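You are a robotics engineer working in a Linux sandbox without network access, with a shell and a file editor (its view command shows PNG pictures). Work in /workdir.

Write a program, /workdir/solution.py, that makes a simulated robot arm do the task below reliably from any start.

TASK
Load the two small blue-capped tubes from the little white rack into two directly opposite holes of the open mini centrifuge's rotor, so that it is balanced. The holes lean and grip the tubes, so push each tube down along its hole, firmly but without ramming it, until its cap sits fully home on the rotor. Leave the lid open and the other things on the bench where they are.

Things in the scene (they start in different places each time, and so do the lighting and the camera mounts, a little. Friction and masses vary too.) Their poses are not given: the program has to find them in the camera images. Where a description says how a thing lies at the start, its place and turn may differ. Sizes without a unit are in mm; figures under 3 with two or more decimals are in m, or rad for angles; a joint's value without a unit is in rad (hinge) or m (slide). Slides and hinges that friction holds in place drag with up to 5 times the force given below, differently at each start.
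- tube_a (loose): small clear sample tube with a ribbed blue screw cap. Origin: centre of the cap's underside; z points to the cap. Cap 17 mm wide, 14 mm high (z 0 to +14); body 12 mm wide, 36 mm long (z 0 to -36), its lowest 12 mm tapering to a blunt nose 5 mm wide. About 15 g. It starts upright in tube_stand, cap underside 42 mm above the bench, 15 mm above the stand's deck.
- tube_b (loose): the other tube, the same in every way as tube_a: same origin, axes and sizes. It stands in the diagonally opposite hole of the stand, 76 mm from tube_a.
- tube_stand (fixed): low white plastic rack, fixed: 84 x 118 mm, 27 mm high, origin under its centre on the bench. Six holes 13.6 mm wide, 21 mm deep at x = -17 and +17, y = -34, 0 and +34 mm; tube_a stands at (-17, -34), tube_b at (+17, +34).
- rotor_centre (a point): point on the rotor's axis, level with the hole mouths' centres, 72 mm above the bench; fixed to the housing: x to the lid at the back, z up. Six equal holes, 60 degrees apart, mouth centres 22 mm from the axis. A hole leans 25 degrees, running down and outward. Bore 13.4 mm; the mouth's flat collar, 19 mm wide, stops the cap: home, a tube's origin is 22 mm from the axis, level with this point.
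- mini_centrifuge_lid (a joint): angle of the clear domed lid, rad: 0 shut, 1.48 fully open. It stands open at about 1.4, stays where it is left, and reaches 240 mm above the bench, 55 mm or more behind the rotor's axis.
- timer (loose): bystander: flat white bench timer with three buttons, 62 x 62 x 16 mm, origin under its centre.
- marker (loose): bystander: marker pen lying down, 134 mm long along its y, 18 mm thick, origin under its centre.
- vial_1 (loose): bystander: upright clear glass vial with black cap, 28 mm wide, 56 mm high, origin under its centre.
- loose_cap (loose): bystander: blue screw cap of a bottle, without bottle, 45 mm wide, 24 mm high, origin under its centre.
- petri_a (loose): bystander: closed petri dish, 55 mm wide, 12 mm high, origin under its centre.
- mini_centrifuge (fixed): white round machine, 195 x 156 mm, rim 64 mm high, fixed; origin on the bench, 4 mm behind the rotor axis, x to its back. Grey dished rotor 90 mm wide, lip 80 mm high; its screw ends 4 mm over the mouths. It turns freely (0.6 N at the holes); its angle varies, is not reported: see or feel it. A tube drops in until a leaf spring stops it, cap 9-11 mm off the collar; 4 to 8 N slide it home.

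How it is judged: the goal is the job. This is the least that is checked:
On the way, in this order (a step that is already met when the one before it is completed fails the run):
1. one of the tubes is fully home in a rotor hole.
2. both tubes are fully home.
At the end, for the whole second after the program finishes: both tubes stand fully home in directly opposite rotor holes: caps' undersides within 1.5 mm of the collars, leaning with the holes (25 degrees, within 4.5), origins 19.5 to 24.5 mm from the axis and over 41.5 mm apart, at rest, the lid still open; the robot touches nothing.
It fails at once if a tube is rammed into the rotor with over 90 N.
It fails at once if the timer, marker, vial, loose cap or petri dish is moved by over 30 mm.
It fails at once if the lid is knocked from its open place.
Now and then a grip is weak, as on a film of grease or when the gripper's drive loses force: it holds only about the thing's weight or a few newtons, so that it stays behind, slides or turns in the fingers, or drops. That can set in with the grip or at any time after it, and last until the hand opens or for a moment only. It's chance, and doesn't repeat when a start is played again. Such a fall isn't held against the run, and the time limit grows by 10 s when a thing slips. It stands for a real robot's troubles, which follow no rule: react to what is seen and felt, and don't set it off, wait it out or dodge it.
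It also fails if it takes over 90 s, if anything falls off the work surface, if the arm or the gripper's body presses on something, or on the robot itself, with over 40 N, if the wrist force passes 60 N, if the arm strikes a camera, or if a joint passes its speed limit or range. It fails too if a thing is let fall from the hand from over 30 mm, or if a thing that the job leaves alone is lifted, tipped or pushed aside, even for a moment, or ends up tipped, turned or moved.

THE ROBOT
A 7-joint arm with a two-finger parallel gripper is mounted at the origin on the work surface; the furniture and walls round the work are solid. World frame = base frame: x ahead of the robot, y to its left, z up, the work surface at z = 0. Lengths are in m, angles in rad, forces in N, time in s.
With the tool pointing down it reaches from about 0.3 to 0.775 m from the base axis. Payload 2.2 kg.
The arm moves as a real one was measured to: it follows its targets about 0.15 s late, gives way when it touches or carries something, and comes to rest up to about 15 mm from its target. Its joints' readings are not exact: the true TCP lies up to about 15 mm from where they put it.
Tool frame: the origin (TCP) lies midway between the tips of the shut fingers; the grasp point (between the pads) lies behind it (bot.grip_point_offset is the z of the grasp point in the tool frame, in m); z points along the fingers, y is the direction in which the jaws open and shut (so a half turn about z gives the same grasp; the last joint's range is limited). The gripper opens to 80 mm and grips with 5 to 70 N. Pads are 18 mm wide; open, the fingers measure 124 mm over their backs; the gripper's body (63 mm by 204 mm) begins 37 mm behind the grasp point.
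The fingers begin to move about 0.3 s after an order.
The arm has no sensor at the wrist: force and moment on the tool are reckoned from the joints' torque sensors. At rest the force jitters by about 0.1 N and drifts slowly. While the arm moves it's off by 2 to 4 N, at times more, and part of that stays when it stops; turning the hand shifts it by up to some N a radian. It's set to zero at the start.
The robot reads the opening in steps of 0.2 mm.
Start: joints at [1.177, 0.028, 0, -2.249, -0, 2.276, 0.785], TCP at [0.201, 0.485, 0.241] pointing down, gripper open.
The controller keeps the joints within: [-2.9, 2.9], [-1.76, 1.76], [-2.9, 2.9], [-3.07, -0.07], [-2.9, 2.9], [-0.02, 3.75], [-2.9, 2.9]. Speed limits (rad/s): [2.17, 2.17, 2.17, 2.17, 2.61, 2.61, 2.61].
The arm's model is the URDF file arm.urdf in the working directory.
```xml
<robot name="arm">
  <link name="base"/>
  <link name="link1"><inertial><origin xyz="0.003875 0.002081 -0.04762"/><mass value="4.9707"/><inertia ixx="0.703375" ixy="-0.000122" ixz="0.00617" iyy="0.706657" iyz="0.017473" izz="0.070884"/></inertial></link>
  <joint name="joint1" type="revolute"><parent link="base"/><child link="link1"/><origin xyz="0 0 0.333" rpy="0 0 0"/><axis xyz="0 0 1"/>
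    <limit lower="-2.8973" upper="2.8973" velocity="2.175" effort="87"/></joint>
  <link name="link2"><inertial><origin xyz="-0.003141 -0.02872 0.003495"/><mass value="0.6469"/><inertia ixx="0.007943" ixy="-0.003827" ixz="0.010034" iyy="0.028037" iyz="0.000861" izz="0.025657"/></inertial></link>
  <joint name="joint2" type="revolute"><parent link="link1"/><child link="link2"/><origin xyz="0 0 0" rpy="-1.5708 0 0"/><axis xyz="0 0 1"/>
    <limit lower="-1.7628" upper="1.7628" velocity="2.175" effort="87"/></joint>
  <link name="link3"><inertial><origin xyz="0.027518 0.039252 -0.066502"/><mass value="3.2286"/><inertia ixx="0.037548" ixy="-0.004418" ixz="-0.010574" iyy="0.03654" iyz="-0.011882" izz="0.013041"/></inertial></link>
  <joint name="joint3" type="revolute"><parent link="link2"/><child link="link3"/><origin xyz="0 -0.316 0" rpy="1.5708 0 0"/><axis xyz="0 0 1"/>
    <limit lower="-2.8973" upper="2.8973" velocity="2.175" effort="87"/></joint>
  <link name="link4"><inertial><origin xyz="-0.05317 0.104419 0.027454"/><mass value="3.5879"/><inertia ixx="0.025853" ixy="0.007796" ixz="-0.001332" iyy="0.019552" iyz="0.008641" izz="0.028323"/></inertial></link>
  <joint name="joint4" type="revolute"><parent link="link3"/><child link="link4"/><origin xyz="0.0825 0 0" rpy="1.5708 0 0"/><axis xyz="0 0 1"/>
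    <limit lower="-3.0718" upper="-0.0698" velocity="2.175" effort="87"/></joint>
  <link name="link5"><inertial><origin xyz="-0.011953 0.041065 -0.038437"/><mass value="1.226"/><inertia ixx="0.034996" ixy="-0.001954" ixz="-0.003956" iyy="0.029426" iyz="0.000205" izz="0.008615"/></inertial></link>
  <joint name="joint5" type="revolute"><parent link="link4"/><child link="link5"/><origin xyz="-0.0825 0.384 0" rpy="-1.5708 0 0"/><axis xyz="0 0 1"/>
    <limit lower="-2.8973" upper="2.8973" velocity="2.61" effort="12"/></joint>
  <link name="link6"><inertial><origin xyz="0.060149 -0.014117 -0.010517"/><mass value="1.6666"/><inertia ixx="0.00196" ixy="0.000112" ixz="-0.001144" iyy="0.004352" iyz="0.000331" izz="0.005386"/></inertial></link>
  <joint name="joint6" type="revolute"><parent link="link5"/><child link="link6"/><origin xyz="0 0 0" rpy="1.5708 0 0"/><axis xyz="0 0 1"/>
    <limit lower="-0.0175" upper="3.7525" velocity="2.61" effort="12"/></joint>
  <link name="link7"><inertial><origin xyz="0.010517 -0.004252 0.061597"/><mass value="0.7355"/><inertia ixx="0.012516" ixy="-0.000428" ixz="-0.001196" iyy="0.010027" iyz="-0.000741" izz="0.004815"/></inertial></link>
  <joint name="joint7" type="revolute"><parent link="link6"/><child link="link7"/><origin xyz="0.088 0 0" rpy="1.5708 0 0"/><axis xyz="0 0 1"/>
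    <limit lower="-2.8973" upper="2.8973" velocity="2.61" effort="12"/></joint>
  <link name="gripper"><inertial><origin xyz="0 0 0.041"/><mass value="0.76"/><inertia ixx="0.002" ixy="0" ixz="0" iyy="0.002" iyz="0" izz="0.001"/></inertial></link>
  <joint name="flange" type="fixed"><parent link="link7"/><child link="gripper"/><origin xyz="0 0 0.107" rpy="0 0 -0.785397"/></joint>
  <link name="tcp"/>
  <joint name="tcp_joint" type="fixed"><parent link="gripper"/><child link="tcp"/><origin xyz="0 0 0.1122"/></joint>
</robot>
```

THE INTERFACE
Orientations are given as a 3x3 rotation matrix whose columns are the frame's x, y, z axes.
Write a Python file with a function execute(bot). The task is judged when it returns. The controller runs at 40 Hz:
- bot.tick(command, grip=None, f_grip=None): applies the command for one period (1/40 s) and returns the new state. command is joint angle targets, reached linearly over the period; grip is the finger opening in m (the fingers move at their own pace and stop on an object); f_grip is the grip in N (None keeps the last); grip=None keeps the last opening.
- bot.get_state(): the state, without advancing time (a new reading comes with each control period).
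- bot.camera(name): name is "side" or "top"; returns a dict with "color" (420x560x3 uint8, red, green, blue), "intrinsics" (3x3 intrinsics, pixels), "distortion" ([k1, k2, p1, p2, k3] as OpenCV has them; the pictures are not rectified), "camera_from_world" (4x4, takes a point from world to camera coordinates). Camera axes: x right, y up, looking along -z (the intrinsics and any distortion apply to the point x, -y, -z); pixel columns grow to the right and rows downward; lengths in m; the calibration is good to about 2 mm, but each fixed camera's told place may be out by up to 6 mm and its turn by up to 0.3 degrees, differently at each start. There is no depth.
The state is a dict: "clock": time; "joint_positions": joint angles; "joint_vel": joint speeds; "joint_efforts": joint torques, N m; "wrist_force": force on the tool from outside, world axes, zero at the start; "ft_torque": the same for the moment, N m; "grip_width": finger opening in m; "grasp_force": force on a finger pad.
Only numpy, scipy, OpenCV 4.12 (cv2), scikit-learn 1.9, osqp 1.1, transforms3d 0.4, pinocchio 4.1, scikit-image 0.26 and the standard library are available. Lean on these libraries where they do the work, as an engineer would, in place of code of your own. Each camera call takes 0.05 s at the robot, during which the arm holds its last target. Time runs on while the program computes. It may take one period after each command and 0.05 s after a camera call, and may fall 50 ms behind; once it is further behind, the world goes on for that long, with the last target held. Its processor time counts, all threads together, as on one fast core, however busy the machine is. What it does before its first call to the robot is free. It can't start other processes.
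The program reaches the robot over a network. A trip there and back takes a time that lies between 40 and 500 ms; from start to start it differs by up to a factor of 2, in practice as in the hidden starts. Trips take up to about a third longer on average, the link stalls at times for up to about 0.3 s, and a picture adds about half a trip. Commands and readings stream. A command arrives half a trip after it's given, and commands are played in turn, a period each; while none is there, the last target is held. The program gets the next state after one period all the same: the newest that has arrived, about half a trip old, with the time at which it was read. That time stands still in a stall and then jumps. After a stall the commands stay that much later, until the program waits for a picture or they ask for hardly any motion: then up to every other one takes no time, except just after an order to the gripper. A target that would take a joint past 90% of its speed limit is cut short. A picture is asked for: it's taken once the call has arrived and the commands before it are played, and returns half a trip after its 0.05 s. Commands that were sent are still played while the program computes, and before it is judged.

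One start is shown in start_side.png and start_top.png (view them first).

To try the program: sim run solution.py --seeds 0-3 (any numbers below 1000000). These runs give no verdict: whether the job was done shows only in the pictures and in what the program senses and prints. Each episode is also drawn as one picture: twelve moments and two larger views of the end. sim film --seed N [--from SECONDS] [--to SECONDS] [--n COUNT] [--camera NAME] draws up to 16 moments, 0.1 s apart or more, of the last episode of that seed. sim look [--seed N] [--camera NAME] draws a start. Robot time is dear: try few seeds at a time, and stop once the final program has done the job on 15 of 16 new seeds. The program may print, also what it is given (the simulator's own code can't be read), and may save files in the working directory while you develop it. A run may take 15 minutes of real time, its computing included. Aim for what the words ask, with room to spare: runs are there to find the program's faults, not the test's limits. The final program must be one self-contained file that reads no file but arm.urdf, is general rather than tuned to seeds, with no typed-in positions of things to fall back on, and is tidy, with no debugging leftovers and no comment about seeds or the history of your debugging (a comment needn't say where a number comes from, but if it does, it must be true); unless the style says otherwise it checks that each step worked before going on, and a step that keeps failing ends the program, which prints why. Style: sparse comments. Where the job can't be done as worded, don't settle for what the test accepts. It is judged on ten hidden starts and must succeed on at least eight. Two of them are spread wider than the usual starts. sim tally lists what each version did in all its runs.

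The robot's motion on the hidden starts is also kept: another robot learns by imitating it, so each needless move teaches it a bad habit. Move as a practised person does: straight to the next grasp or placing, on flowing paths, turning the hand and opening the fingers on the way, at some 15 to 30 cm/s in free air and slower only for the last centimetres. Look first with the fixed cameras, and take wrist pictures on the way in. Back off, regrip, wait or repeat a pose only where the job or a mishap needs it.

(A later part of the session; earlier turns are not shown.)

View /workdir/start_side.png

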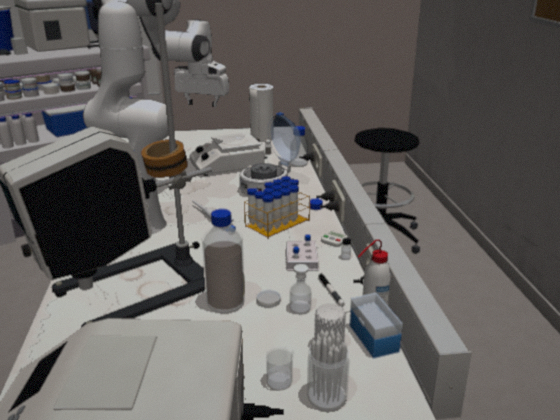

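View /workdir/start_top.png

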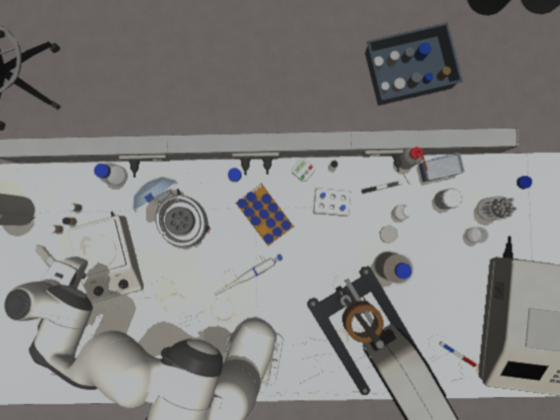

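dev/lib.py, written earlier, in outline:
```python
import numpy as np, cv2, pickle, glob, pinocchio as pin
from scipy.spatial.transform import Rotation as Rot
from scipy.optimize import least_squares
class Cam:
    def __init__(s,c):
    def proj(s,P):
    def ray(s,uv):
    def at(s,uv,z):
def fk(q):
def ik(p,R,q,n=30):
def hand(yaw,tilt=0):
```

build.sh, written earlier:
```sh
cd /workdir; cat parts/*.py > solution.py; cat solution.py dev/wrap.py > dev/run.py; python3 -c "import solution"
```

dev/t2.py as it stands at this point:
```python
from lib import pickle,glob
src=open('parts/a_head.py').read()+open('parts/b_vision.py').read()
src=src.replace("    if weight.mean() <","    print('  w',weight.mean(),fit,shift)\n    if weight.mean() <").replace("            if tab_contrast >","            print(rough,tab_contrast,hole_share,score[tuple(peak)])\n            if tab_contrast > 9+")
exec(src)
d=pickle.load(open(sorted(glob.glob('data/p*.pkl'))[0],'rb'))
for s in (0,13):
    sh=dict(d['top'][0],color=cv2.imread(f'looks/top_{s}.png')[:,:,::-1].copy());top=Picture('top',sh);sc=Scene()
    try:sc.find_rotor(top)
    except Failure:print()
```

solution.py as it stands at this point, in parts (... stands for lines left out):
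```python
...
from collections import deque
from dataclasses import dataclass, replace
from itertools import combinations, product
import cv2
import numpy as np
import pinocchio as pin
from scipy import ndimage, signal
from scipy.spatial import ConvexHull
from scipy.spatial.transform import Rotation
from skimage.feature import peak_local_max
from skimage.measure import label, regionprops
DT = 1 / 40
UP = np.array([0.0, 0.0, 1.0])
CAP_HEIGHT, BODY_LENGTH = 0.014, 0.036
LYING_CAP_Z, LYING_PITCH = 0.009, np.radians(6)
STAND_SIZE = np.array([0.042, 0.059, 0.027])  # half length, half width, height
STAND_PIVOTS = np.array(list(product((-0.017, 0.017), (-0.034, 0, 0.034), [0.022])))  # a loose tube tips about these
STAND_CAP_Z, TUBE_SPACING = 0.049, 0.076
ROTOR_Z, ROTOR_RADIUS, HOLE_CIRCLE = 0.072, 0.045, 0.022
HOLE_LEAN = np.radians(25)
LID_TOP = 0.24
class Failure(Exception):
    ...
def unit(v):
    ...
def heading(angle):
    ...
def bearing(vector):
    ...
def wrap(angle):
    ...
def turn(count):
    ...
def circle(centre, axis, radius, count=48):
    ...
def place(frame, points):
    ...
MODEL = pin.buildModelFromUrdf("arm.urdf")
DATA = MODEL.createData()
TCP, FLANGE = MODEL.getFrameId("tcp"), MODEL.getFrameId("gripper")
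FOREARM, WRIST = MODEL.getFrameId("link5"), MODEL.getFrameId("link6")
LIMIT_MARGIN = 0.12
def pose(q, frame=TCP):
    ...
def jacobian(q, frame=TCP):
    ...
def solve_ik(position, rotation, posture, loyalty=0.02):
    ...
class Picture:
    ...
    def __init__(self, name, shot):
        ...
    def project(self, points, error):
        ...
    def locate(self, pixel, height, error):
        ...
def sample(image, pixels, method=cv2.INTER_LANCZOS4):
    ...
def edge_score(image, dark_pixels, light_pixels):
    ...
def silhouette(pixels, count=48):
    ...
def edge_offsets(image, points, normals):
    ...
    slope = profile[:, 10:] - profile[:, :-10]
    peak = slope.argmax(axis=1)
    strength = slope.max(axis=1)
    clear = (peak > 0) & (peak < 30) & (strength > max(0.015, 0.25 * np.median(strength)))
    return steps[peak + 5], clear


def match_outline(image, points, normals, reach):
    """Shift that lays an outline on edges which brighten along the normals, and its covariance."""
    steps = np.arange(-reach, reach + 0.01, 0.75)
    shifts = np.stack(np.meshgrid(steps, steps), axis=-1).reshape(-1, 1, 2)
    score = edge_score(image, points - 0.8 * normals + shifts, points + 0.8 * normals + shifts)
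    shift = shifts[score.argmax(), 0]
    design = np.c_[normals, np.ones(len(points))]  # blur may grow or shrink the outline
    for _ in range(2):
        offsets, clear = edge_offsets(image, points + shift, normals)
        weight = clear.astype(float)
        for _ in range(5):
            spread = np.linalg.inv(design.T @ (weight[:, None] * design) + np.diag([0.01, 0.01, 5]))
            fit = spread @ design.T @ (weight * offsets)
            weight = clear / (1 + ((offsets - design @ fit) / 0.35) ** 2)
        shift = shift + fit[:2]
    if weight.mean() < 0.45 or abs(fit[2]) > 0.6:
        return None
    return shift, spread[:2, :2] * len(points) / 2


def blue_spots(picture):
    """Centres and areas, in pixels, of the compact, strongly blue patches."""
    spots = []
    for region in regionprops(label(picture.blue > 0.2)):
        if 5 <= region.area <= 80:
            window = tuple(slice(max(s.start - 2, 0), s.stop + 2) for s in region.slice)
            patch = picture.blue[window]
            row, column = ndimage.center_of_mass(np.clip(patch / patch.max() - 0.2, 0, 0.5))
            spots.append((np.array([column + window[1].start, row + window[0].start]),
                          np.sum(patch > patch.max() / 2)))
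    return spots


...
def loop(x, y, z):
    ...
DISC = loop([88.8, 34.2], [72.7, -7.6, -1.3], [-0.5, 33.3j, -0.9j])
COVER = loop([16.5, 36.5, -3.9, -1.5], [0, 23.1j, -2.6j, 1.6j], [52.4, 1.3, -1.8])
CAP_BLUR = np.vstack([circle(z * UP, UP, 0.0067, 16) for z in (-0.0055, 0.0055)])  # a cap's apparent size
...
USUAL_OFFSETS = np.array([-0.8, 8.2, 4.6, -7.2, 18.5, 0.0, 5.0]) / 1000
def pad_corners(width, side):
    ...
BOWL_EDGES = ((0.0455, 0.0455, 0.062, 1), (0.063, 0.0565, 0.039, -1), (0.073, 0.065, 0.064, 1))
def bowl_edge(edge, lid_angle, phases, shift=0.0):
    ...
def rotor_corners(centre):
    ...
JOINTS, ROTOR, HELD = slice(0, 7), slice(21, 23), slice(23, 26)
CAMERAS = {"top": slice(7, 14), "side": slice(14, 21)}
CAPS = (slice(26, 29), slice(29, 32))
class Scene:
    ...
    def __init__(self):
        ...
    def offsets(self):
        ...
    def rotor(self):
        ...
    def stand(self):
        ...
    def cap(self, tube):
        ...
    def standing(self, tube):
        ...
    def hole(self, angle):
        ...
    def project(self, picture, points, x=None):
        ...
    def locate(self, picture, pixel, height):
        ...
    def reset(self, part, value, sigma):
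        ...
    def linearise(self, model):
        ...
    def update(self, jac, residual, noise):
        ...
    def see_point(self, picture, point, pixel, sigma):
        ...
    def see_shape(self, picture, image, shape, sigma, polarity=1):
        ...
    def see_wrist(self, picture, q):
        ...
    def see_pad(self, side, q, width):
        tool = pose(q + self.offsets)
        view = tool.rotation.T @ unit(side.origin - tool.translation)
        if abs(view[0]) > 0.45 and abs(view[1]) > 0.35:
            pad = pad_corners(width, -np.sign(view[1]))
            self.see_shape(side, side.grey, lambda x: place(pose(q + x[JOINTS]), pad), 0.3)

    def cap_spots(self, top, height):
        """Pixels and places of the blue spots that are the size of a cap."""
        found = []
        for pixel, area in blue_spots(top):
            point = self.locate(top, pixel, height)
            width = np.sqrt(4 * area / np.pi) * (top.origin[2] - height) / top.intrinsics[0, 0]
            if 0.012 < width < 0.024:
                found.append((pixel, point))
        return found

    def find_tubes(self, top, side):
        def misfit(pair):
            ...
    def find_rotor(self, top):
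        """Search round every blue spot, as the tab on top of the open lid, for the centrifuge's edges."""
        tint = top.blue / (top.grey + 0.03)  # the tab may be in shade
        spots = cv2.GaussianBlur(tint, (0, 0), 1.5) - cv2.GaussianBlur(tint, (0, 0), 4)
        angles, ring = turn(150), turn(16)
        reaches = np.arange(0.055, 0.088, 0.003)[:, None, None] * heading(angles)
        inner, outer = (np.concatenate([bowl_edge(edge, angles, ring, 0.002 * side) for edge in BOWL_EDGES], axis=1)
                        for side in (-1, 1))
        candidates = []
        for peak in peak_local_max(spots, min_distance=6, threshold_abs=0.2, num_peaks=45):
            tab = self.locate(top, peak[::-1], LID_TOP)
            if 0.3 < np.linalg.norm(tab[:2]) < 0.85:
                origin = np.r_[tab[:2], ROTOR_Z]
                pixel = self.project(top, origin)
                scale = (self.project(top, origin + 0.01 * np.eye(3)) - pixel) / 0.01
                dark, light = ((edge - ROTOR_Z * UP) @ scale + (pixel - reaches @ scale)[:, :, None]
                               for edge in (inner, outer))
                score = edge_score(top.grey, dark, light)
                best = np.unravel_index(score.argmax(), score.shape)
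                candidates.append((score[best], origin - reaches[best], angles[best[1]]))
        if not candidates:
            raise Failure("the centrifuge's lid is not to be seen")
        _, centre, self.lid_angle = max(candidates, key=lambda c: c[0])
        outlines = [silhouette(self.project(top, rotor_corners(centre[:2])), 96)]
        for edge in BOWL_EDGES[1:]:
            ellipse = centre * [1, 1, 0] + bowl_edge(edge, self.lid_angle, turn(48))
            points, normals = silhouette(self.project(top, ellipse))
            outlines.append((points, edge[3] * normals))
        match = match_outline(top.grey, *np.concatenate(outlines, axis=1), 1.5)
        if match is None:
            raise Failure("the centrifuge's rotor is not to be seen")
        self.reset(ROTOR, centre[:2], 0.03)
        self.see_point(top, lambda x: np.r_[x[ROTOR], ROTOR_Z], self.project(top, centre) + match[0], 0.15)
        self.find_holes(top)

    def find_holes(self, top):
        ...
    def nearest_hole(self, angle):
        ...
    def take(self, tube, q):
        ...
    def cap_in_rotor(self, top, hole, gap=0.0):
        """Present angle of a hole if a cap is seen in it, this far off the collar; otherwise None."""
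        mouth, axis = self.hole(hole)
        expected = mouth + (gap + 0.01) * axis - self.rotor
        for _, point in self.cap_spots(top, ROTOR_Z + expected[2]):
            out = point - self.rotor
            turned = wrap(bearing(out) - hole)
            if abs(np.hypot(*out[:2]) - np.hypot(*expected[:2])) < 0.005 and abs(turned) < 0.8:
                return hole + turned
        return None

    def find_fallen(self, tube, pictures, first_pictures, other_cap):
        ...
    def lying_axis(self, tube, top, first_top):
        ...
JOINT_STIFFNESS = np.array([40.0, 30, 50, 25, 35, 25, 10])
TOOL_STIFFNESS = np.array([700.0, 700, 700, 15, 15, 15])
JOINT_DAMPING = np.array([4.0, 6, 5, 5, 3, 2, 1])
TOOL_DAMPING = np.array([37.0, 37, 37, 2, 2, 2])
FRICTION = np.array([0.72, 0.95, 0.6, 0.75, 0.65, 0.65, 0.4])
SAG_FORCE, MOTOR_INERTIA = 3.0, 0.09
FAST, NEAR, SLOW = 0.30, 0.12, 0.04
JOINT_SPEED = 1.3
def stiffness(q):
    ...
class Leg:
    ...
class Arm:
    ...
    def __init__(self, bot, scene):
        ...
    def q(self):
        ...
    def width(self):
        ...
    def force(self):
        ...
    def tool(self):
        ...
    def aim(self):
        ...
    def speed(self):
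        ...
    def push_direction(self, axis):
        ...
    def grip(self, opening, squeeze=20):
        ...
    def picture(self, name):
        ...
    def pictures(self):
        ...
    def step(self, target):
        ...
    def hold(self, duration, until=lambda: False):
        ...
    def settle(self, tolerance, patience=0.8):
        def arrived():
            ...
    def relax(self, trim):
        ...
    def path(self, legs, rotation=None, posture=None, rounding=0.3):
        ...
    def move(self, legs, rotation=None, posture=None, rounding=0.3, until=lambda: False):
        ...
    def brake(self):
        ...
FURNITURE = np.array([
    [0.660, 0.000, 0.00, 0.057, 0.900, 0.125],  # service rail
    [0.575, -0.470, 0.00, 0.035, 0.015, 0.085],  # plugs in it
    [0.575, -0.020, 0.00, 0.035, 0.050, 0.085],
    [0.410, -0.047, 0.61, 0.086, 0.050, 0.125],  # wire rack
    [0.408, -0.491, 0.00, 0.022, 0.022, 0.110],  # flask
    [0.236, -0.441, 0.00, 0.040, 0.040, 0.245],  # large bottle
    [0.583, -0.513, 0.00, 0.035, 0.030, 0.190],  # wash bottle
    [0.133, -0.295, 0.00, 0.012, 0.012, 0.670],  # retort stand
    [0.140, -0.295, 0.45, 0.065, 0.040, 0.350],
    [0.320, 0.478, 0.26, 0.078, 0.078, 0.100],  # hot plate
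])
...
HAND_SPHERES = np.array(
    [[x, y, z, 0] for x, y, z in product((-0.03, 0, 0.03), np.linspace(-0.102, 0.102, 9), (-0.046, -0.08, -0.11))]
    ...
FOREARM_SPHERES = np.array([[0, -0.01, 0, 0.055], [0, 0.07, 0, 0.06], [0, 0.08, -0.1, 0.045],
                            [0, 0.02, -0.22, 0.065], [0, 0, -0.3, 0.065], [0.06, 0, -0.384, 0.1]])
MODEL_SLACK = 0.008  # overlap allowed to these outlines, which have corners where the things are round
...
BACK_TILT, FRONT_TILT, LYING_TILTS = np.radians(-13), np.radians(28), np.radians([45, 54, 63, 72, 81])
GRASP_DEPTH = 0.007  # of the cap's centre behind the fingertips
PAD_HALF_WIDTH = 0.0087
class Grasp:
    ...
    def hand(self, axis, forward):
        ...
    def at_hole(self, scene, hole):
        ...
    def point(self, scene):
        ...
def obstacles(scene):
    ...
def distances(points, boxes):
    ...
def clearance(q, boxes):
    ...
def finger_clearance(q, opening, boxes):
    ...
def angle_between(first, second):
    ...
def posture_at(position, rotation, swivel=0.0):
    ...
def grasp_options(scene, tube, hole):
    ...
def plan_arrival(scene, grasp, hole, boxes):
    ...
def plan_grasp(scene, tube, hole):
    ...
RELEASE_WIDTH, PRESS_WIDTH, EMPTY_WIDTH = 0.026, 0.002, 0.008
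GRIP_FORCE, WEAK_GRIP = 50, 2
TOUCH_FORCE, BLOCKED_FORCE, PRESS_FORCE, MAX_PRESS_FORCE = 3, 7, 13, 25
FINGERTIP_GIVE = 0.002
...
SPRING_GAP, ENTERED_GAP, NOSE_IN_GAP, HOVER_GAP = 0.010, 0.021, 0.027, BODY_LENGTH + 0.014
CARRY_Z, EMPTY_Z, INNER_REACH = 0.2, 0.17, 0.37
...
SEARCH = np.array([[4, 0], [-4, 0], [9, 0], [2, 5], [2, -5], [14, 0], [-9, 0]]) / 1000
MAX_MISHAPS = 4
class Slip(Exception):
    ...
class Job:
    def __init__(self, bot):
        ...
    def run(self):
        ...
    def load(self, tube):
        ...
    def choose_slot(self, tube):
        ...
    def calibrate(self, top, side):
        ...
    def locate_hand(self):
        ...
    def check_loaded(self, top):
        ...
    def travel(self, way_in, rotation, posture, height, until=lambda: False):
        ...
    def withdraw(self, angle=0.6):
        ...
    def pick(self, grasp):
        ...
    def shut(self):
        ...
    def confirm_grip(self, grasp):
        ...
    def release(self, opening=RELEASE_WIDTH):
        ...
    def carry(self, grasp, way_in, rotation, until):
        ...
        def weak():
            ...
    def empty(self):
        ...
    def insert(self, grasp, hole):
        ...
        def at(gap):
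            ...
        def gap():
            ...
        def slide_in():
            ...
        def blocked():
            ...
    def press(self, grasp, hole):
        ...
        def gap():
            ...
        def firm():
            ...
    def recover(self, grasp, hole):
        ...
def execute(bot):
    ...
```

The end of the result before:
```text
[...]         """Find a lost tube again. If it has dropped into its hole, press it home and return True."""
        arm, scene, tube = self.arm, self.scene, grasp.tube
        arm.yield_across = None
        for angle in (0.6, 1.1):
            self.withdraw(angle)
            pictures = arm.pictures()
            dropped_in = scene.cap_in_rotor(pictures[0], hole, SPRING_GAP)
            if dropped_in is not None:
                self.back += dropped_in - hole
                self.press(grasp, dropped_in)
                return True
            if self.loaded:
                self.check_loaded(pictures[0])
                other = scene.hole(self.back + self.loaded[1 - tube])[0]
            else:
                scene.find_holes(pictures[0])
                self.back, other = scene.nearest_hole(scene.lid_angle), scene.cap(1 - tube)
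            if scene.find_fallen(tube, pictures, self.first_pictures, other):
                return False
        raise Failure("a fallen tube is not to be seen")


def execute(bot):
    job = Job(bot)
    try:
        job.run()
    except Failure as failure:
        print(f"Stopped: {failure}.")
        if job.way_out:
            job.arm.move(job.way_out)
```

```bash
cd /workdir && python - <<'E'
p='parts/b_vision.py';s=open(p).read()
s=s.replace("def match_outline(image, points, normals, reach):","def match_outline(image, points, normals, reach, support=0.45):").replace("weight.mean() < 0.45 or","weight.mean() < support or").replace("axis=1), 1.5)\n        if match is None:","axis=1), 1.5, support=0.35)\n        if match is None:")
open(p,'w').write(s)
E
sh dev/build.sh; diff dev/v10.py solution.py; sim run solution.py --seeds 111,205,206,207,223
```

```text
167c167
< def match_outline(image, points, normals, reach):
---
> def match_outline(image, points, normals, reach, support=0.45):
182c182
<     if weight.mean() < 0.45 or abs(fit[2]) > 0.6:
---
>     if weight.mean() < support or abs(fit[2]) > 0.6:
354c354,355
<         spots = cv2.GaussianBlur(top.blue, (0, 0), 1.5) - cv2.GaussianBlur(top.blue, (0, 0), 4)
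---
>         tint = top.blue / (top.grey + 0.03)  # the tab may be in shade
>         spots = cv2.GaussianBlur(tint, (0, 0), 1.5) - cv2.GaussianBlur(tint, (0, 0), 4)
360c361
<         for peak in peak_local_max(spots, min_distance=6, threshold_abs=0.06, num_peaks=30):
---
>         for peak in peak_local_max(spots, min_distance=6, threshold_abs=0.2, num_peaks=45):
379c380
<         match = match_outline(top.grey, *np.concatenate(outlines, axis=1), 1.5)
---
>         match = match_outline(top.grey, *np.concatenate(outlines, axis=1), 1.5, support=0.35)
seed 111: ran (31.95 s, 0.24 s of it while the program computed)
  peaks (forces smoothed over 0.04 s; joint_speed as a share of its limit): {'wrist_N': 22.81, 'joint_speed': 0.51}
  printed:
    Tube pressed with 19 N; it stopped +0.2 mm from the expected depth.
    Tube pressed with 18 N; it stopped -0.8 mm from the expected depth.
    Both tubes are home in opposite holes.
seed 205: ran (30.88 s, 0.29 s of it while the program computed)
  peaks (forces smoothed over 0.04 s; joint_speed as a share of its limit): {'wrist_N': 22.47, 'joint_speed': 0.44}
  printed:
    Tube pressed with 20 N; it stopped +0.5 mm from the expected depth.
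    Tube pressed with 17 N; it stopped -1.1 mm from the expected depth.
    Both tubes are home in opposite holes.
seed 206: ran (30.89 s, 0.21 s of it while the program computed)
  peaks (forces smoothed over 0.04 s; joint_speed as a share of its limit): {'wrist_N': 20.71, 'joint_speed': 0.42}
  printed:
    Tube pressed with 17 N; it stopped +0.0 mm from the expected depth.
    Tube pressed with 17 N; it stopped -0.0 mm from the expected depth.
    Both tubes are home in opposite holes.
seed 207: ran (30.22 s, 0.26 s of it while the program computed)
  peaks (forces smoothed over 0.04 s; joint_speed as a share of its limit): {'wrist_N': 24.45, 'joint_speed': 0.5}
  printed:
    Tube pressed with 21 N; it stopped +0.4 mm from the expected depth.
    Tube pressed with 18 N; it stopped -0.2 mm from the expected depth.
    Both tubes are home in opposite holes.
seed 223: ran (32.12 s, 0.42 s of it while the program computed)
  peaks (forces smoothed over 0.04 s; joint_speed as a share of its limit): {'wrist_N': 29.71, 'joint_speed': 0.53}
  printed:
    Tube pressed with 29 N; it stopped +0.7 mm from the expected depth.
    Tube pressed with 16 N; it stopped -1.0 mm from the expected depth.
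    Both tubes are home in opposite holes.
seed 111 drawn, picture: /workdir/pics/film_40_111.png
seed 205 drawn, picture: /workdir/pics/film_40_205.png
seed 206 drawn, picture: /workdir/pics/film_40_206.png
seed 207 drawn, picture: /workdir/pics/film_40_207.png
seed 223 drawn, picture: /workdir/pics/film_40_223.png
5 run
```

```bash
cd /workdir && python - <<'E'
import cv2,glob,numpy as np
out=[]
for s in list(range(100,116))+[205,206,207,223]:
    f=sorted(glob.glob(f'pics/film_*_{s}.png'))[-1]
    im=cv2.resize(cv2.imread(f)[835:985,115:275],None,fx=2.4,fy=2.4,interpolation=cv2.INTER_CUBIC);cv2.putText(im,str(s),(5,22),0,.8,(0,0,255),2);out.append(im)
cv2.imwrite('pics/ends.png',np.vstack([np.hstack(out[i:i+5]) for i in range(0,20,5)]))
E
awk 'length>120' solution.py | wc -l; grep -n -i "seed\|debug\|pickle\|open(" solution.py; grep -n -B3 -A16 "^FURNITURE" solution.py; sim tally | tail -2
```

View /workdir/pics/ends.png

```text
0
634-# ---------------------------------------------------------------- planning
635-
636-# Keep-out boxes round the bench's fixed furniture: x, y, heading, half length, half width, height.
637:FURNITURE = np.array([
638-    [0.660, 0.000, 0.00, 0.057, 0.900, 0.125],  # service rail
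639-    [0.575, -0.470, 0.00, 0.035, 0.015, 0.085],  # plugs in it
640-    [0.575, -0.020, 0.00, 0.035, 0.050, 0.085],
641-    [0.410, -0.047, 0.61, 0.086, 0.050, 0.125],  # wire rack
642-    [0.408, -0.491, 0.00, 0.022, 0.022, 0.110],  # flask
643-    [0.236, -0.441, 0.00, 0.040, 0.040, 0.245],  # large bottle
644-    [0.583, -0.513, 0.00, 0.035, 0.030, 0.190],  # wash bottle
645-    [0.133, -0.295, 0.00, 0.012, 0.012, 0.670],  # retort stand
646-    [0.140, -0.295, 0.45, 0.065, 0.040, 0.350],
647-    [0.320, 0.478, 0.26, 0.078, 0.078, 0.100],  # hot plate
648-])
649-
650-# Spheres (x, y, z, radius) that outline the hand and the forearm.
651-HAND_SPHERES = np.array(
652-    [[x, y, z, 0] for x, y, z in product((-0.03, 0, 0.03), np.linspace(-0.102, 0.102, 9), (-0.046, -0.08, -0.11))]
653-    + [[0, 0, z, 0.047] for z in (-0.13, -0.16, -0.2, -0.26)])
version 10, solution.py: 16 runs, on seeds 100-115; peak wrist force 31 N, highest fall 1 mm, largest shift of a thing to be left alone 0 mm
version 11, solution.py as it stands: 5 runs, on seeds 111,205-207,223; peak wrist force 30 N, highest fall 0 mm, largest shift of a thing to be left alone 0 mm
```

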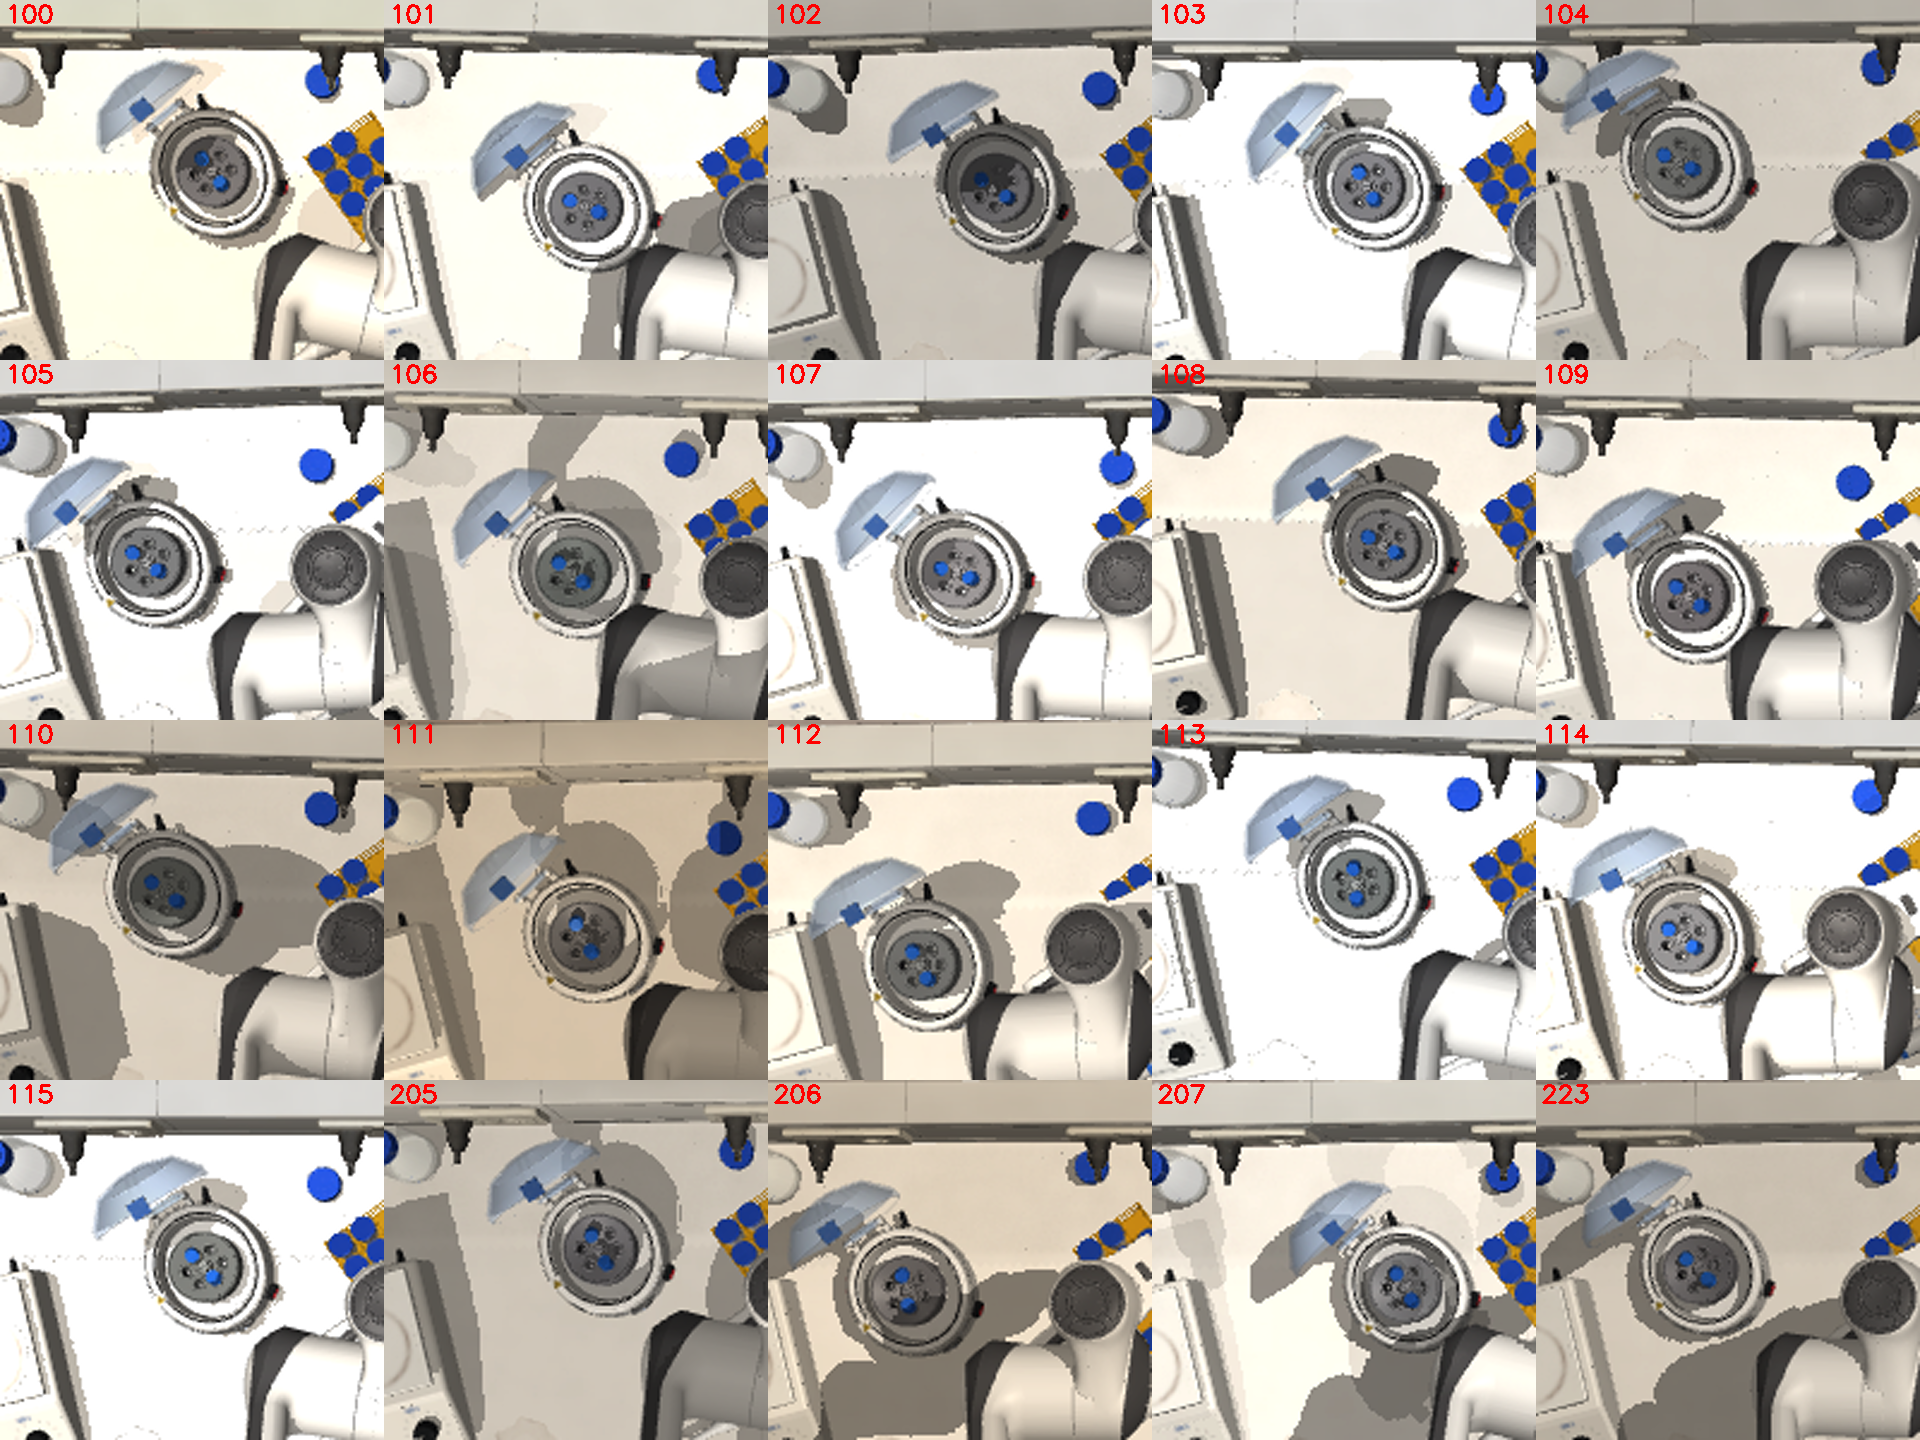

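```bash
cd /workdir && cat > dev/t10.py <<'E'
from lib import pickle,glob
import sys,re;sys.path.insert(0,'.')
from solution import *
v=[]
for f in sorted(glob.glob('data/r*.pkl')):
    e=pickle.load(open(f,'rb'));sc=Scene();sc.x=e['x']
    for t in [Picture('top',p[1]) for p in e['pics'] if p[0]=='top']:
        v+=[round(float(sample(t.blue,px[None])[0]),2) for px,p in sc.cap_spots(t,.081) if np.linalg.norm(p-sc.rotor)<.035]
print(sorted(v))
d=pickle.load(open(sorted(glob.glob('data/p*.pkl'))[0],'rb'));r=[]
for f in glob.glob('looks/top_*.png'):
    top=Picture('top',dict(d['top'][0],color=cv2.imread(f)[:,:,::-1].copy()))
    tint=cv2.GaussianBlur(top.blue/(top.grey+.03),(0,0),1.5)[175:260,230:305];P=peak_local_max(tint,min_distance=4,threshold_abs=1.)
    b=top.blue[175:260,230:305][tuple(P.T)];r.append((round(float(b.min()),2),round(float(b.max()),2),f[10:-4]))
print(sorted(r)[:12])
E
OMP_NUM_THREADS=1 python dev/t10.py; python - <<'E'
import cv2,glob,numpy as np
im=cv2.imread(sorted(glob.glob('/workdir/pics/film_*_102.png'))[-1])[835:985,115:275].astype(int)
print(im[74,89],im[82,100],im[130,60])
E
```

```text
[0.45, 0.46, 0.46, 0.46, 0.46, 0.55, 0.56, 0.56, 0.59, 0.6, 0.6, 0.6, 0.6, 0.6, 0.6, 0.6, 0.61, 0.61, 0.62, 0.62, 0.62, 0.62, 0.62, 0.62, 0.62, 0.62, 0.62, 0.62, 0.63, 0.63, 0.63, 0.63, 0.63, 0.63, 0.63, 0.64, 0.64, 0.64, 0.64, 0.65, 0.65, 0.66, 0.67, 0.71, 0.72, 0.73, 0.73, 0.73, 0.73, 0.73, 0.73, 0.74, 0.75, 0.75, 0.75]
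[77 37 13] [145  72  28] [185 195 202]
Traceback (most recent call last):
  File "/workdir/dev/t10.py", line 14, in <module>
    b=top.blue[175:260,230:305][tuple(P.T)];r.append((round(float(b.min()),2),round(float(b.max()),2),f[10:-4]))
                                                                  ~~~~~^^
ValueError: zero-size array to reduction operation minimum which has no identity
```

```bash
cd /workdir && cp solution.py dev/v11.py && sed 's/label(picture.blue > 0.2))/label(picture.blue > np.clip(picture.grey, 0.08, 0.2)))/' solution.py > dev/v12.py && cat > dev/t11.py <<'E'
from lib import pickle,glob,np,cv2
import v11,v12
R={};same=[0,0]
def spots(m,sh,x,z):
    sc=m.Scene()
    if x is not None:sc.x=x
    return sc,[p for _,p in sc.cap_spots(m.Picture('top',sh),z)]
def cmp(sh,x,tag):
    a,b=(spots(m,sh,x,.049)[1] for m in (v11,v12));ok=len(a)==len(b) and np.allclose(a,b,atol=1e-4);same[ok]+=1
    if not ok:print(tag,[p.round(3) for p in b if not a or np.linalg.norm(a-p,axis=1).min()>1e-4],[p.round(3) for p in a if np.linalg.norm(b-p,axis=1).min()>1e-4])
for f in sorted(glob.glob('data/r*.pkl')):
    e=pickle.load(open(f,'rb'))
    for sh in [p[1] for p in e['pics'] if p[0]=='top']:
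        cmp(sh,e['x'],f);sc=v11.Scene();sc.x=e['x'];c=sc.project(v11.Picture('top',sh),sc.rotor).astype(int)
        for k in (1,.5,.35,.25):
            im=sh['color'].astype(float);im[c[1]-20:c[1]+20,c[0]-20:c[0]+20]*=k
            for m in (v11,v12):R[k,m.__name__]=R.get((k,m.__name__),0)+sum(int(np.linalg.norm(p-sc.rotor)<.035) for p in spots(m,dict(sh,color=im.astype('u1')),e['x'],.081)[1])
d=pickle.load(open(sorted(glob.glob('data/p*.pkl'))[0],'rb'))
for f in glob.glob('looks/top_*.png'):cmp(dict(d['top'][0],color=cv2.imread(f)[:,:,::-1].copy()),None,f)
print(R,'differs/same',same)
E
OMP_NUM_THREADS=1 python dev/t11.py
```

```text
data/r1799220554935960660.pkl [array([ 0.545, -0.555,  0.049])] []
data/r1799220554935960660.pkl [array([ 0.547, -0.555,  0.049]), array([ 0.521, -0.56 ,  0.049])] []
data/r1799220554935960660.pkl [array([ 0.522, -0.559,  0.049])] []
data/r1799220554935960660.pkl [array([ 0.522, -0.559,  0.049])] []
data/r1799220567246215606.pkl [array([ 0.547, -0.554,  0.049]), array([ 0.518, -0.56 ,  0.049])] []
data/r1799220567246215606.pkl [array([ 0.523, -0.559,  0.049])] []
data/r1799220567246215606.pkl [array([ 0.538, -0.556,  0.049]), array([ 0.518, -0.56 ,  0.049])] []
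data/r1799220567246215606.pkl [array([ 0.525, -0.558,  0.049])] []
data/r1799220567246215606.pkl [array([ 0.525, -0.558,  0.049])] []
data/r1799221231862775492.pkl [] [array([ 0.908, -0.555,  0.049])]
data/r1799221394358989216.pkl [] [array([ 0.549, -0.551,  0.049])]
data/r1799221639737547660.pkl [] [array([ 0.549, -0.552,  0.049])]
data/r1799221639737547660.pkl [] [array([ 0.549, -0.552,  0.049])]
data/r1799221639737547660.pkl [] [array([ 0.547, -0.552,  0.049])]
looks/top_218.png [array([ 0.553, -0.535,  0.049])] [array([ 0.541, -0.538,  0.049])]
looks/top_8.png [array([ 0.553, -0.527,  0.049])] []
looks/top_29.png [array([ 0.55 , -0.535,  0.049])] [array([ 0.546, -0.536,  0.049])]
looks/top_5.png [array([ 0.559, -0.529,  0.049]), array([ 0.536, -0.534,  0.049])] []
looks/top_43.png [] [array([ 0.536, -0.54 ,  0.049])]
looks/top_10.png [] [array([ 0.58 , -0.505,  0.049])]
{(1, 'v11'): 55, (1, 'v12'): 55, (0.5, 'v11'): 55, (0.5, 'v12'): 55, (0.35, 'v11'): 44, (0.35, 'v12'): 55, (0.25, 'v11'): 0, (0.25, 'v12'): 55} differs/same [20, 173]
```

```bash
cd /workdir && python - <<'E'
p='parts/b_vision.py';s=open(p).read()
for a,b in [("def blue_spots(picture):","def blue_spots(picture, faintest):"),
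('of the compact, strongly blue patches."""','of the compact blue patches; in shade, `faintest` is blue enough."""'),
("label(picture.blue > 0.2))","label(picture.blue > np.clip(picture.grey, faintest, 0.2)))"),
("def cap_spots(self, top, height):","def cap_spots(self, top, height, faintest=0.2):"),
("in blue_spots(top):","in blue_spots(top, faintest):"),
("ROTOR_Z + expected[2]):","ROTOR_Z + expected[2], faintest=0.08):")]:
    assert s.count(a)==1,a;s=s.replace(a,b)
open(p,'w').write(s)
E
sh dev/build.sh; grep -n "blue_spots" solution.py; awk 'length>120' solution.py | wc -l; md5sum solution.py; sim run solution.py --seeds 300-304
```

```text
187:def blue_spots(picture, faintest):
332:        for pixel, area in blue_spots(top, faintest):
0
685df355f8e2d4d9ddac32b930cc8c3f  solution.py
seed 300: ran (31.39 s, 0.42 s of it while the program computed)
  peaks (forces smoothed over 0.04 s; joint_speed as a share of its limit): {'wrist_N': 25.54, 'joint_speed': 0.51}
  printed:
    Tube pressed with 19 N; it stopped +0.5 mm from the expected depth.
    Tube pressed with 17 N; it stopped -0.5 mm from the expected depth.
    Both tubes are home in opposite holes.
seed 301: ran (34.84 s, 0.46 s of it while the program computed)
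  peaks (forces smoothed over 0.04 s; joint_speed as a share of its limit): {'wrist_N': 23.09, 'joint_speed': 0.57}
  printed:
    Tube pressed with 20 N; it stopped +0.2 mm from the expected depth.
    Mishap: the grip is weak; gripping again.
    Tube pressed with 17 N; it stopped -0.8 mm from the expected depth.
    Both tubes are home in opposite holes.
seed 302: ran (33.34 s, 0.47 s of it while the program computed)
  peaks (forces smoothed over 0.04 s; joint_speed as a share of its limit): {'wrist_N': 22.31, 'joint_speed': 0.49}
  printed:
    Tube pressed with 19 N; it stopped -0.6 mm from the expected depth.
    Mishap: the grip is weak; gripping again.
    Tube pressed with 17 N; it stopped -1.1 mm from the expected depth.
    Both tubes are home in opposite holes.
seed 303: ran (31.82 s, 0.22 s of it while the program computed)
  peaks (forces smoothed over 0.04 s; joint_speed as a share of its limit): {'wrist_N': 21.7, 'joint_speed': 0.42}
  printed:
    Mishap: the grip is weak; gripping again.
    Tube pressed with 15 N; it stopped +0.5 mm from the expected depth.
    Tube pressed with 17 N; it stopped -1.6 mm from the expected depth.
    Both tubes are home in opposite holes.
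seed 304: ran (31.15 s, 0.28 s of it while the program computed)
  peaks (forces smoothed over 0.04 s; joint_speed as a share of its limit): {'wrist_N': 23.98, 'joint_speed': 0.52}
  printed:
    Tube pressed with 19 N; it stopped +0.2 mm from the expected depth.
    Tube pressed with 18 N; it stopped -0.2 mm from the expected depth.
    Both tubes are home in opposite holes.
seed 300 drawn, picture: /workdir/pics/film_45_300.png
seed 301 drawn, picture: /workdir/pics/film_45_301.png
seed 302 drawn, picture: /workdir/pics/film_45_302.png
seed 303 drawn, picture: /workdir/pics/film_45_303.png
seed 304 drawn, picture: /workdir/pics/film_45_304.png
5 run
```

```bash
cd /workdir && sim run solution.py --seeds 305-309 | grep -v drawn
```

```text
seed 305: ran (30.3 s, 0.22 s of it while the program computed)
  peaks (forces smoothed over 0.04 s; joint_speed as a share of its limit): {'wrist_N': 23.5, 'joint_speed': 0.52}
  printed:
    Tube pressed with 20 N; it stopped +0.3 mm from the expected depth.
    Tube pressed with 16 N; it stopped +0.3 mm from the expected depth.
    Both tubes are home in opposite holes.
seed 306: ran (30.1 s, 0.3 s of it while the program computed)
  peaks (forces smoothed over 0.04 s; joint_speed as a share of its limit): {'wrist_N': 21.9, 'joint_speed': 0.51}
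  printed:
    Tube pressed with 19 N; it stopped -0.1 mm from the expected depth.
    Tube pressed with 17 N; it stopped -0.5 mm from the expected depth.
    Both tubes are home in opposite holes.
seed 307: ran (29.35 s, 0.36 s of it while the program computed)
  peaks (forces smoothed over 0.04 s; joint_speed as a share of its limit): {'wrist_N': 24.94, 'joint_speed': 0.41}
  printed:
    Tube pressed with 21 N; it stopped +0.7 mm from the expected depth.
    Tube pressed with 16 N; it stopped -0.8 mm from the expected depth.
    Both tubes are home in opposite holes.
seed 308: ran (29.38 s, 0.17 s of it while the program computed)
  peaks (forces smoothed over 0.04 s; joint_speed as a share of its limit): {'wrist_N': 21.69, 'joint_speed': 0.52}
  printed:
    Tube pressed with 19 N; it stopped -0.4 mm from the expected depth.
    Tube pressed with 16 N; it stopped -2.0 mm from the expected depth.
    Both tubes are home in opposite holes.
seed 309: ran (31.1 s, 0.12 s of it while the program computed)
  peaks (forces smoothed over 0.04 s; joint_speed as a share of its limit): {'wrist_N': 20.59, 'joint_speed': 0.4}
  printed:
    Tube pressed with 19 N; it stopped +0.4 mm from the expected depth.
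    Tube pressed with 15 N; it stopped -0.9 mm from the expected depth.
    Both tubes are home in opposite holes.
5 run
```

```bash
cd /workdir && sim run solution.py --seeds 310-315 | grep -v drawn; python - <<'E'
import cv2,glob,numpy as np
out=[]
for s in range(300,316):
    f=sorted(glob.glob(f'pics/film_*_{s}.png'))
    im=cv2.resize(cv2.imread(f[-1])[835:985,115:275],None,fx=2.4,fy=2.4,interpolation=cv2.INTER_CUBIC) if f else out[0]*0
    cv2.putText(im,str(s),(5,22),0,.8,(0,0,255),2);out.append(im)
cv2.imwrite('pics/ends2.png',np.vstack([np.hstack(out[i:i+4]) for i in range(0,16,4)]))
E
sim tally | tail -1
```

```text
seed 310: ran (31.33 s, 0.23 s of it while the program computed)
  peaks (forces smoothed over 0.04 s; joint_speed as a share of its limit): {'wrist_N': 27.08, 'joint_speed': 0.52}
  printed:
    Tube pressed with 22 N; it stopped +0.7 mm from the expected depth.
    Tube pressed with 17 N; it stopped -0.0 mm from the expected depth.
    Both tubes are home in opposite holes.
seed 311: ran (31.82 s, 0.19 s of it while the program computed)
  peaks (forces smoothed over 0.04 s; joint_speed as a share of its limit): {'wrist_N': 28.66, 'joint_speed': 0.49}
  printed:
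    Tube pressed with 28 N; it stopped +1.1 mm from the expected depth.
    Tube pressed with 16 N; it stopped +0.4 mm from the expected depth.
    Both tubes are home in opposite holes.
seed 312: ran (30.21 s, 0.22 s of it while the program computed)
  peaks (forces smoothed over 0.04 s; joint_speed as a share of its limit): {'wrist_N': 25.13, 'joint_speed': 0.52}
  printed:
    Tube pressed with 20 N; it stopped -0.1 mm from the expected depth.
    Tube pressed with 17 N; it stopped -1.0 mm from the expected depth.
    Both tubes are home in opposite holes.
seed 313: ran (30.53 s, 0.2 s of it while the program computed)
  peaks (forces smoothed over 0.04 s; joint_speed as a share of its limit): {'wrist_N': 24.75, 'joint_speed': 0.41}
  printed:
    Tube pressed with 21 N; it stopped +0.2 mm from the expected depth.
    Tube pressed with 16 N; it stopped -1.9 mm from the expected depth.
    Both tubes are home in opposite holes.
seed 314: ran (31.12 s, 0.23 s of it while the program computed)
  peaks (forces smoothed over 0.04 s; joint_speed as a share of its limit): {'wrist_N': 21.8, 'joint_speed': 0.42}
  printed:
    Tube pressed with 18 N; it stopped -0.3 mm from the expected depth.
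    Tube pressed with 17 N; it stopped -1.5 mm from the expected depth.
    Both tubes are home in opposite holes.
seed 315: ran (32.37 s, 0.56 s of it while the program computed)
  peaks (forces smoothed over 0.04 s; joint_speed as a share of its limit): {'wrist_N': 23.84, 'joint_speed': 0.53}
  printed:
    Tube pressed with 18 N; it stopped -0.3 mm from the expected depth.
    Tube pressed with 16 N; it stopped -1.8 mm from the expected depth.
    Both tubes are home in opposite holes.
6 run
version 12, solution.py as it stands: 16 runs, on seeds 300-315; peak wrist force 29 N, highest fall 1 mm, largest shift of a thing to be left alone 0 mm
```

View /workdir/pics/ends2.png

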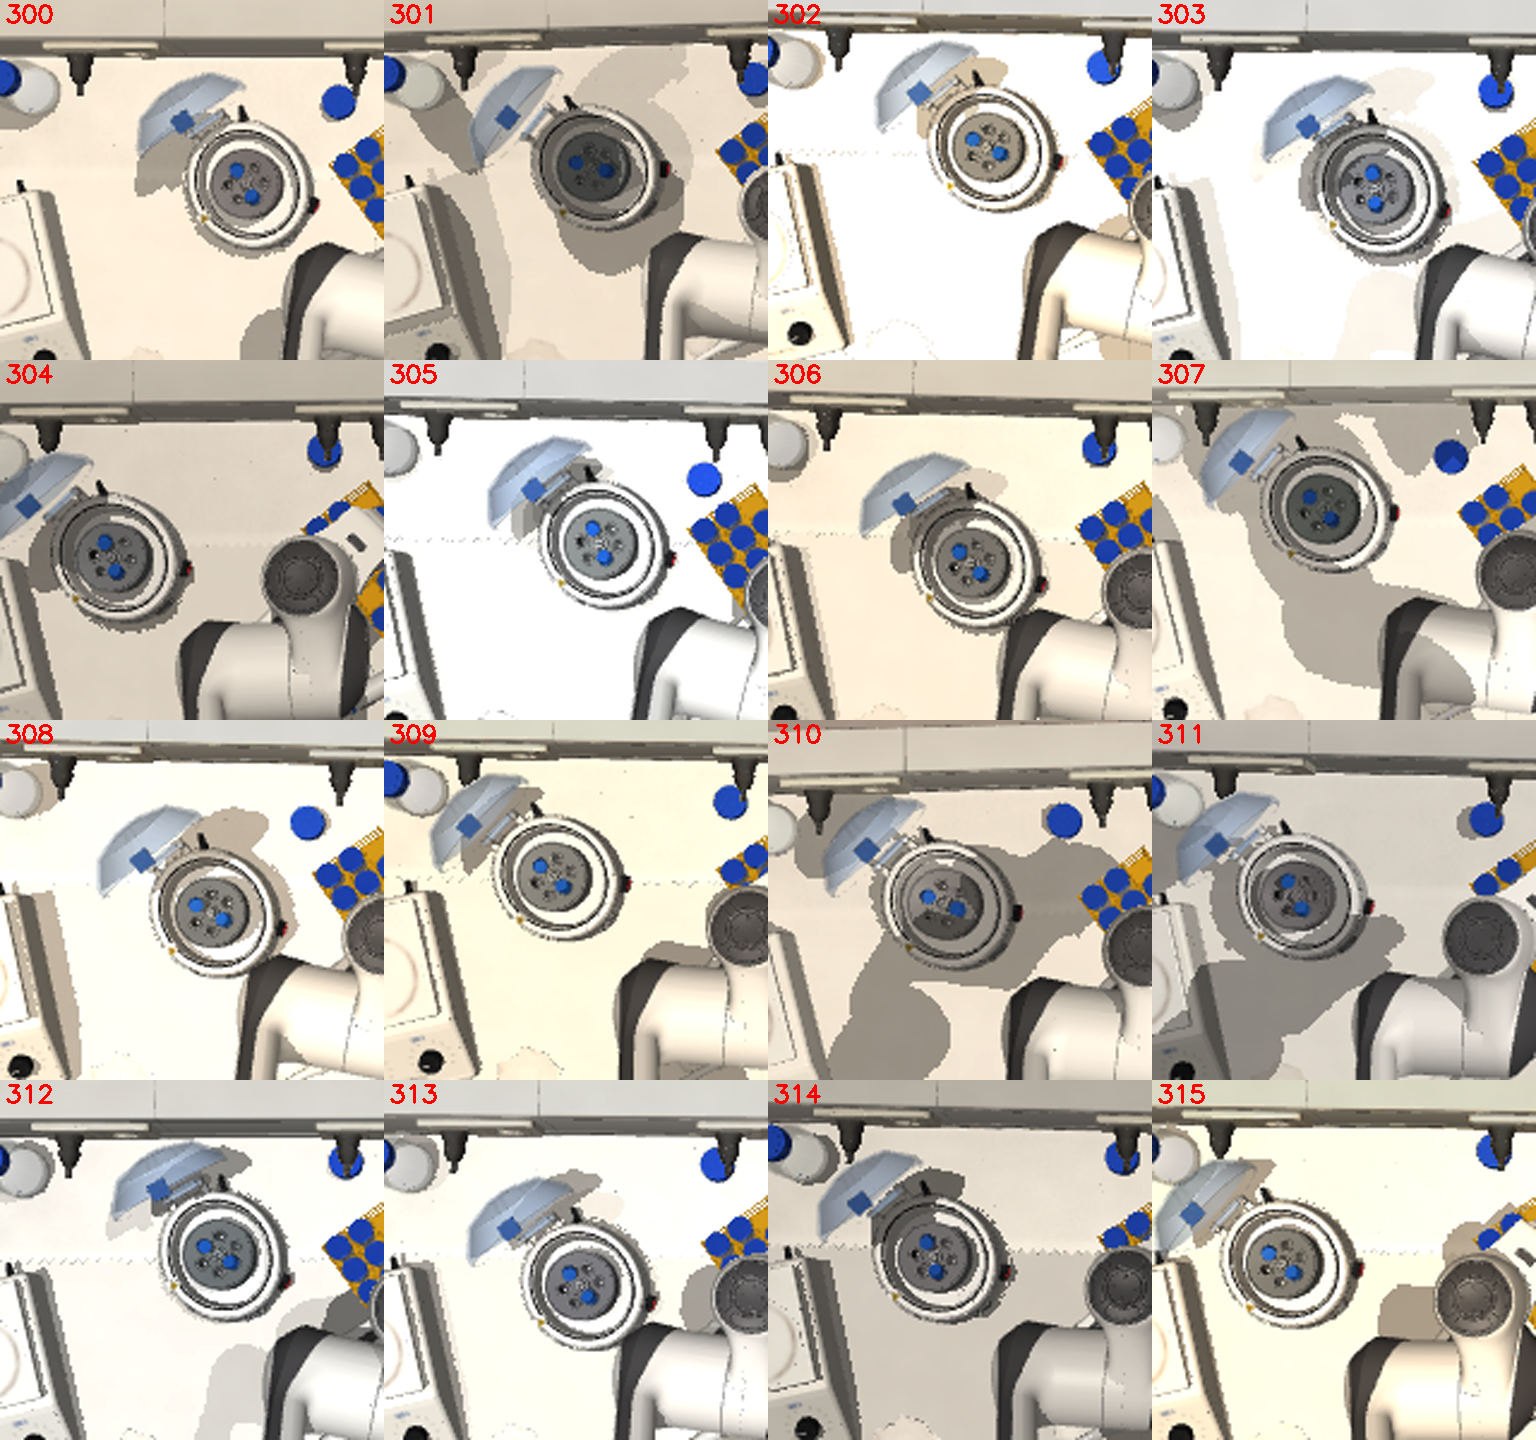

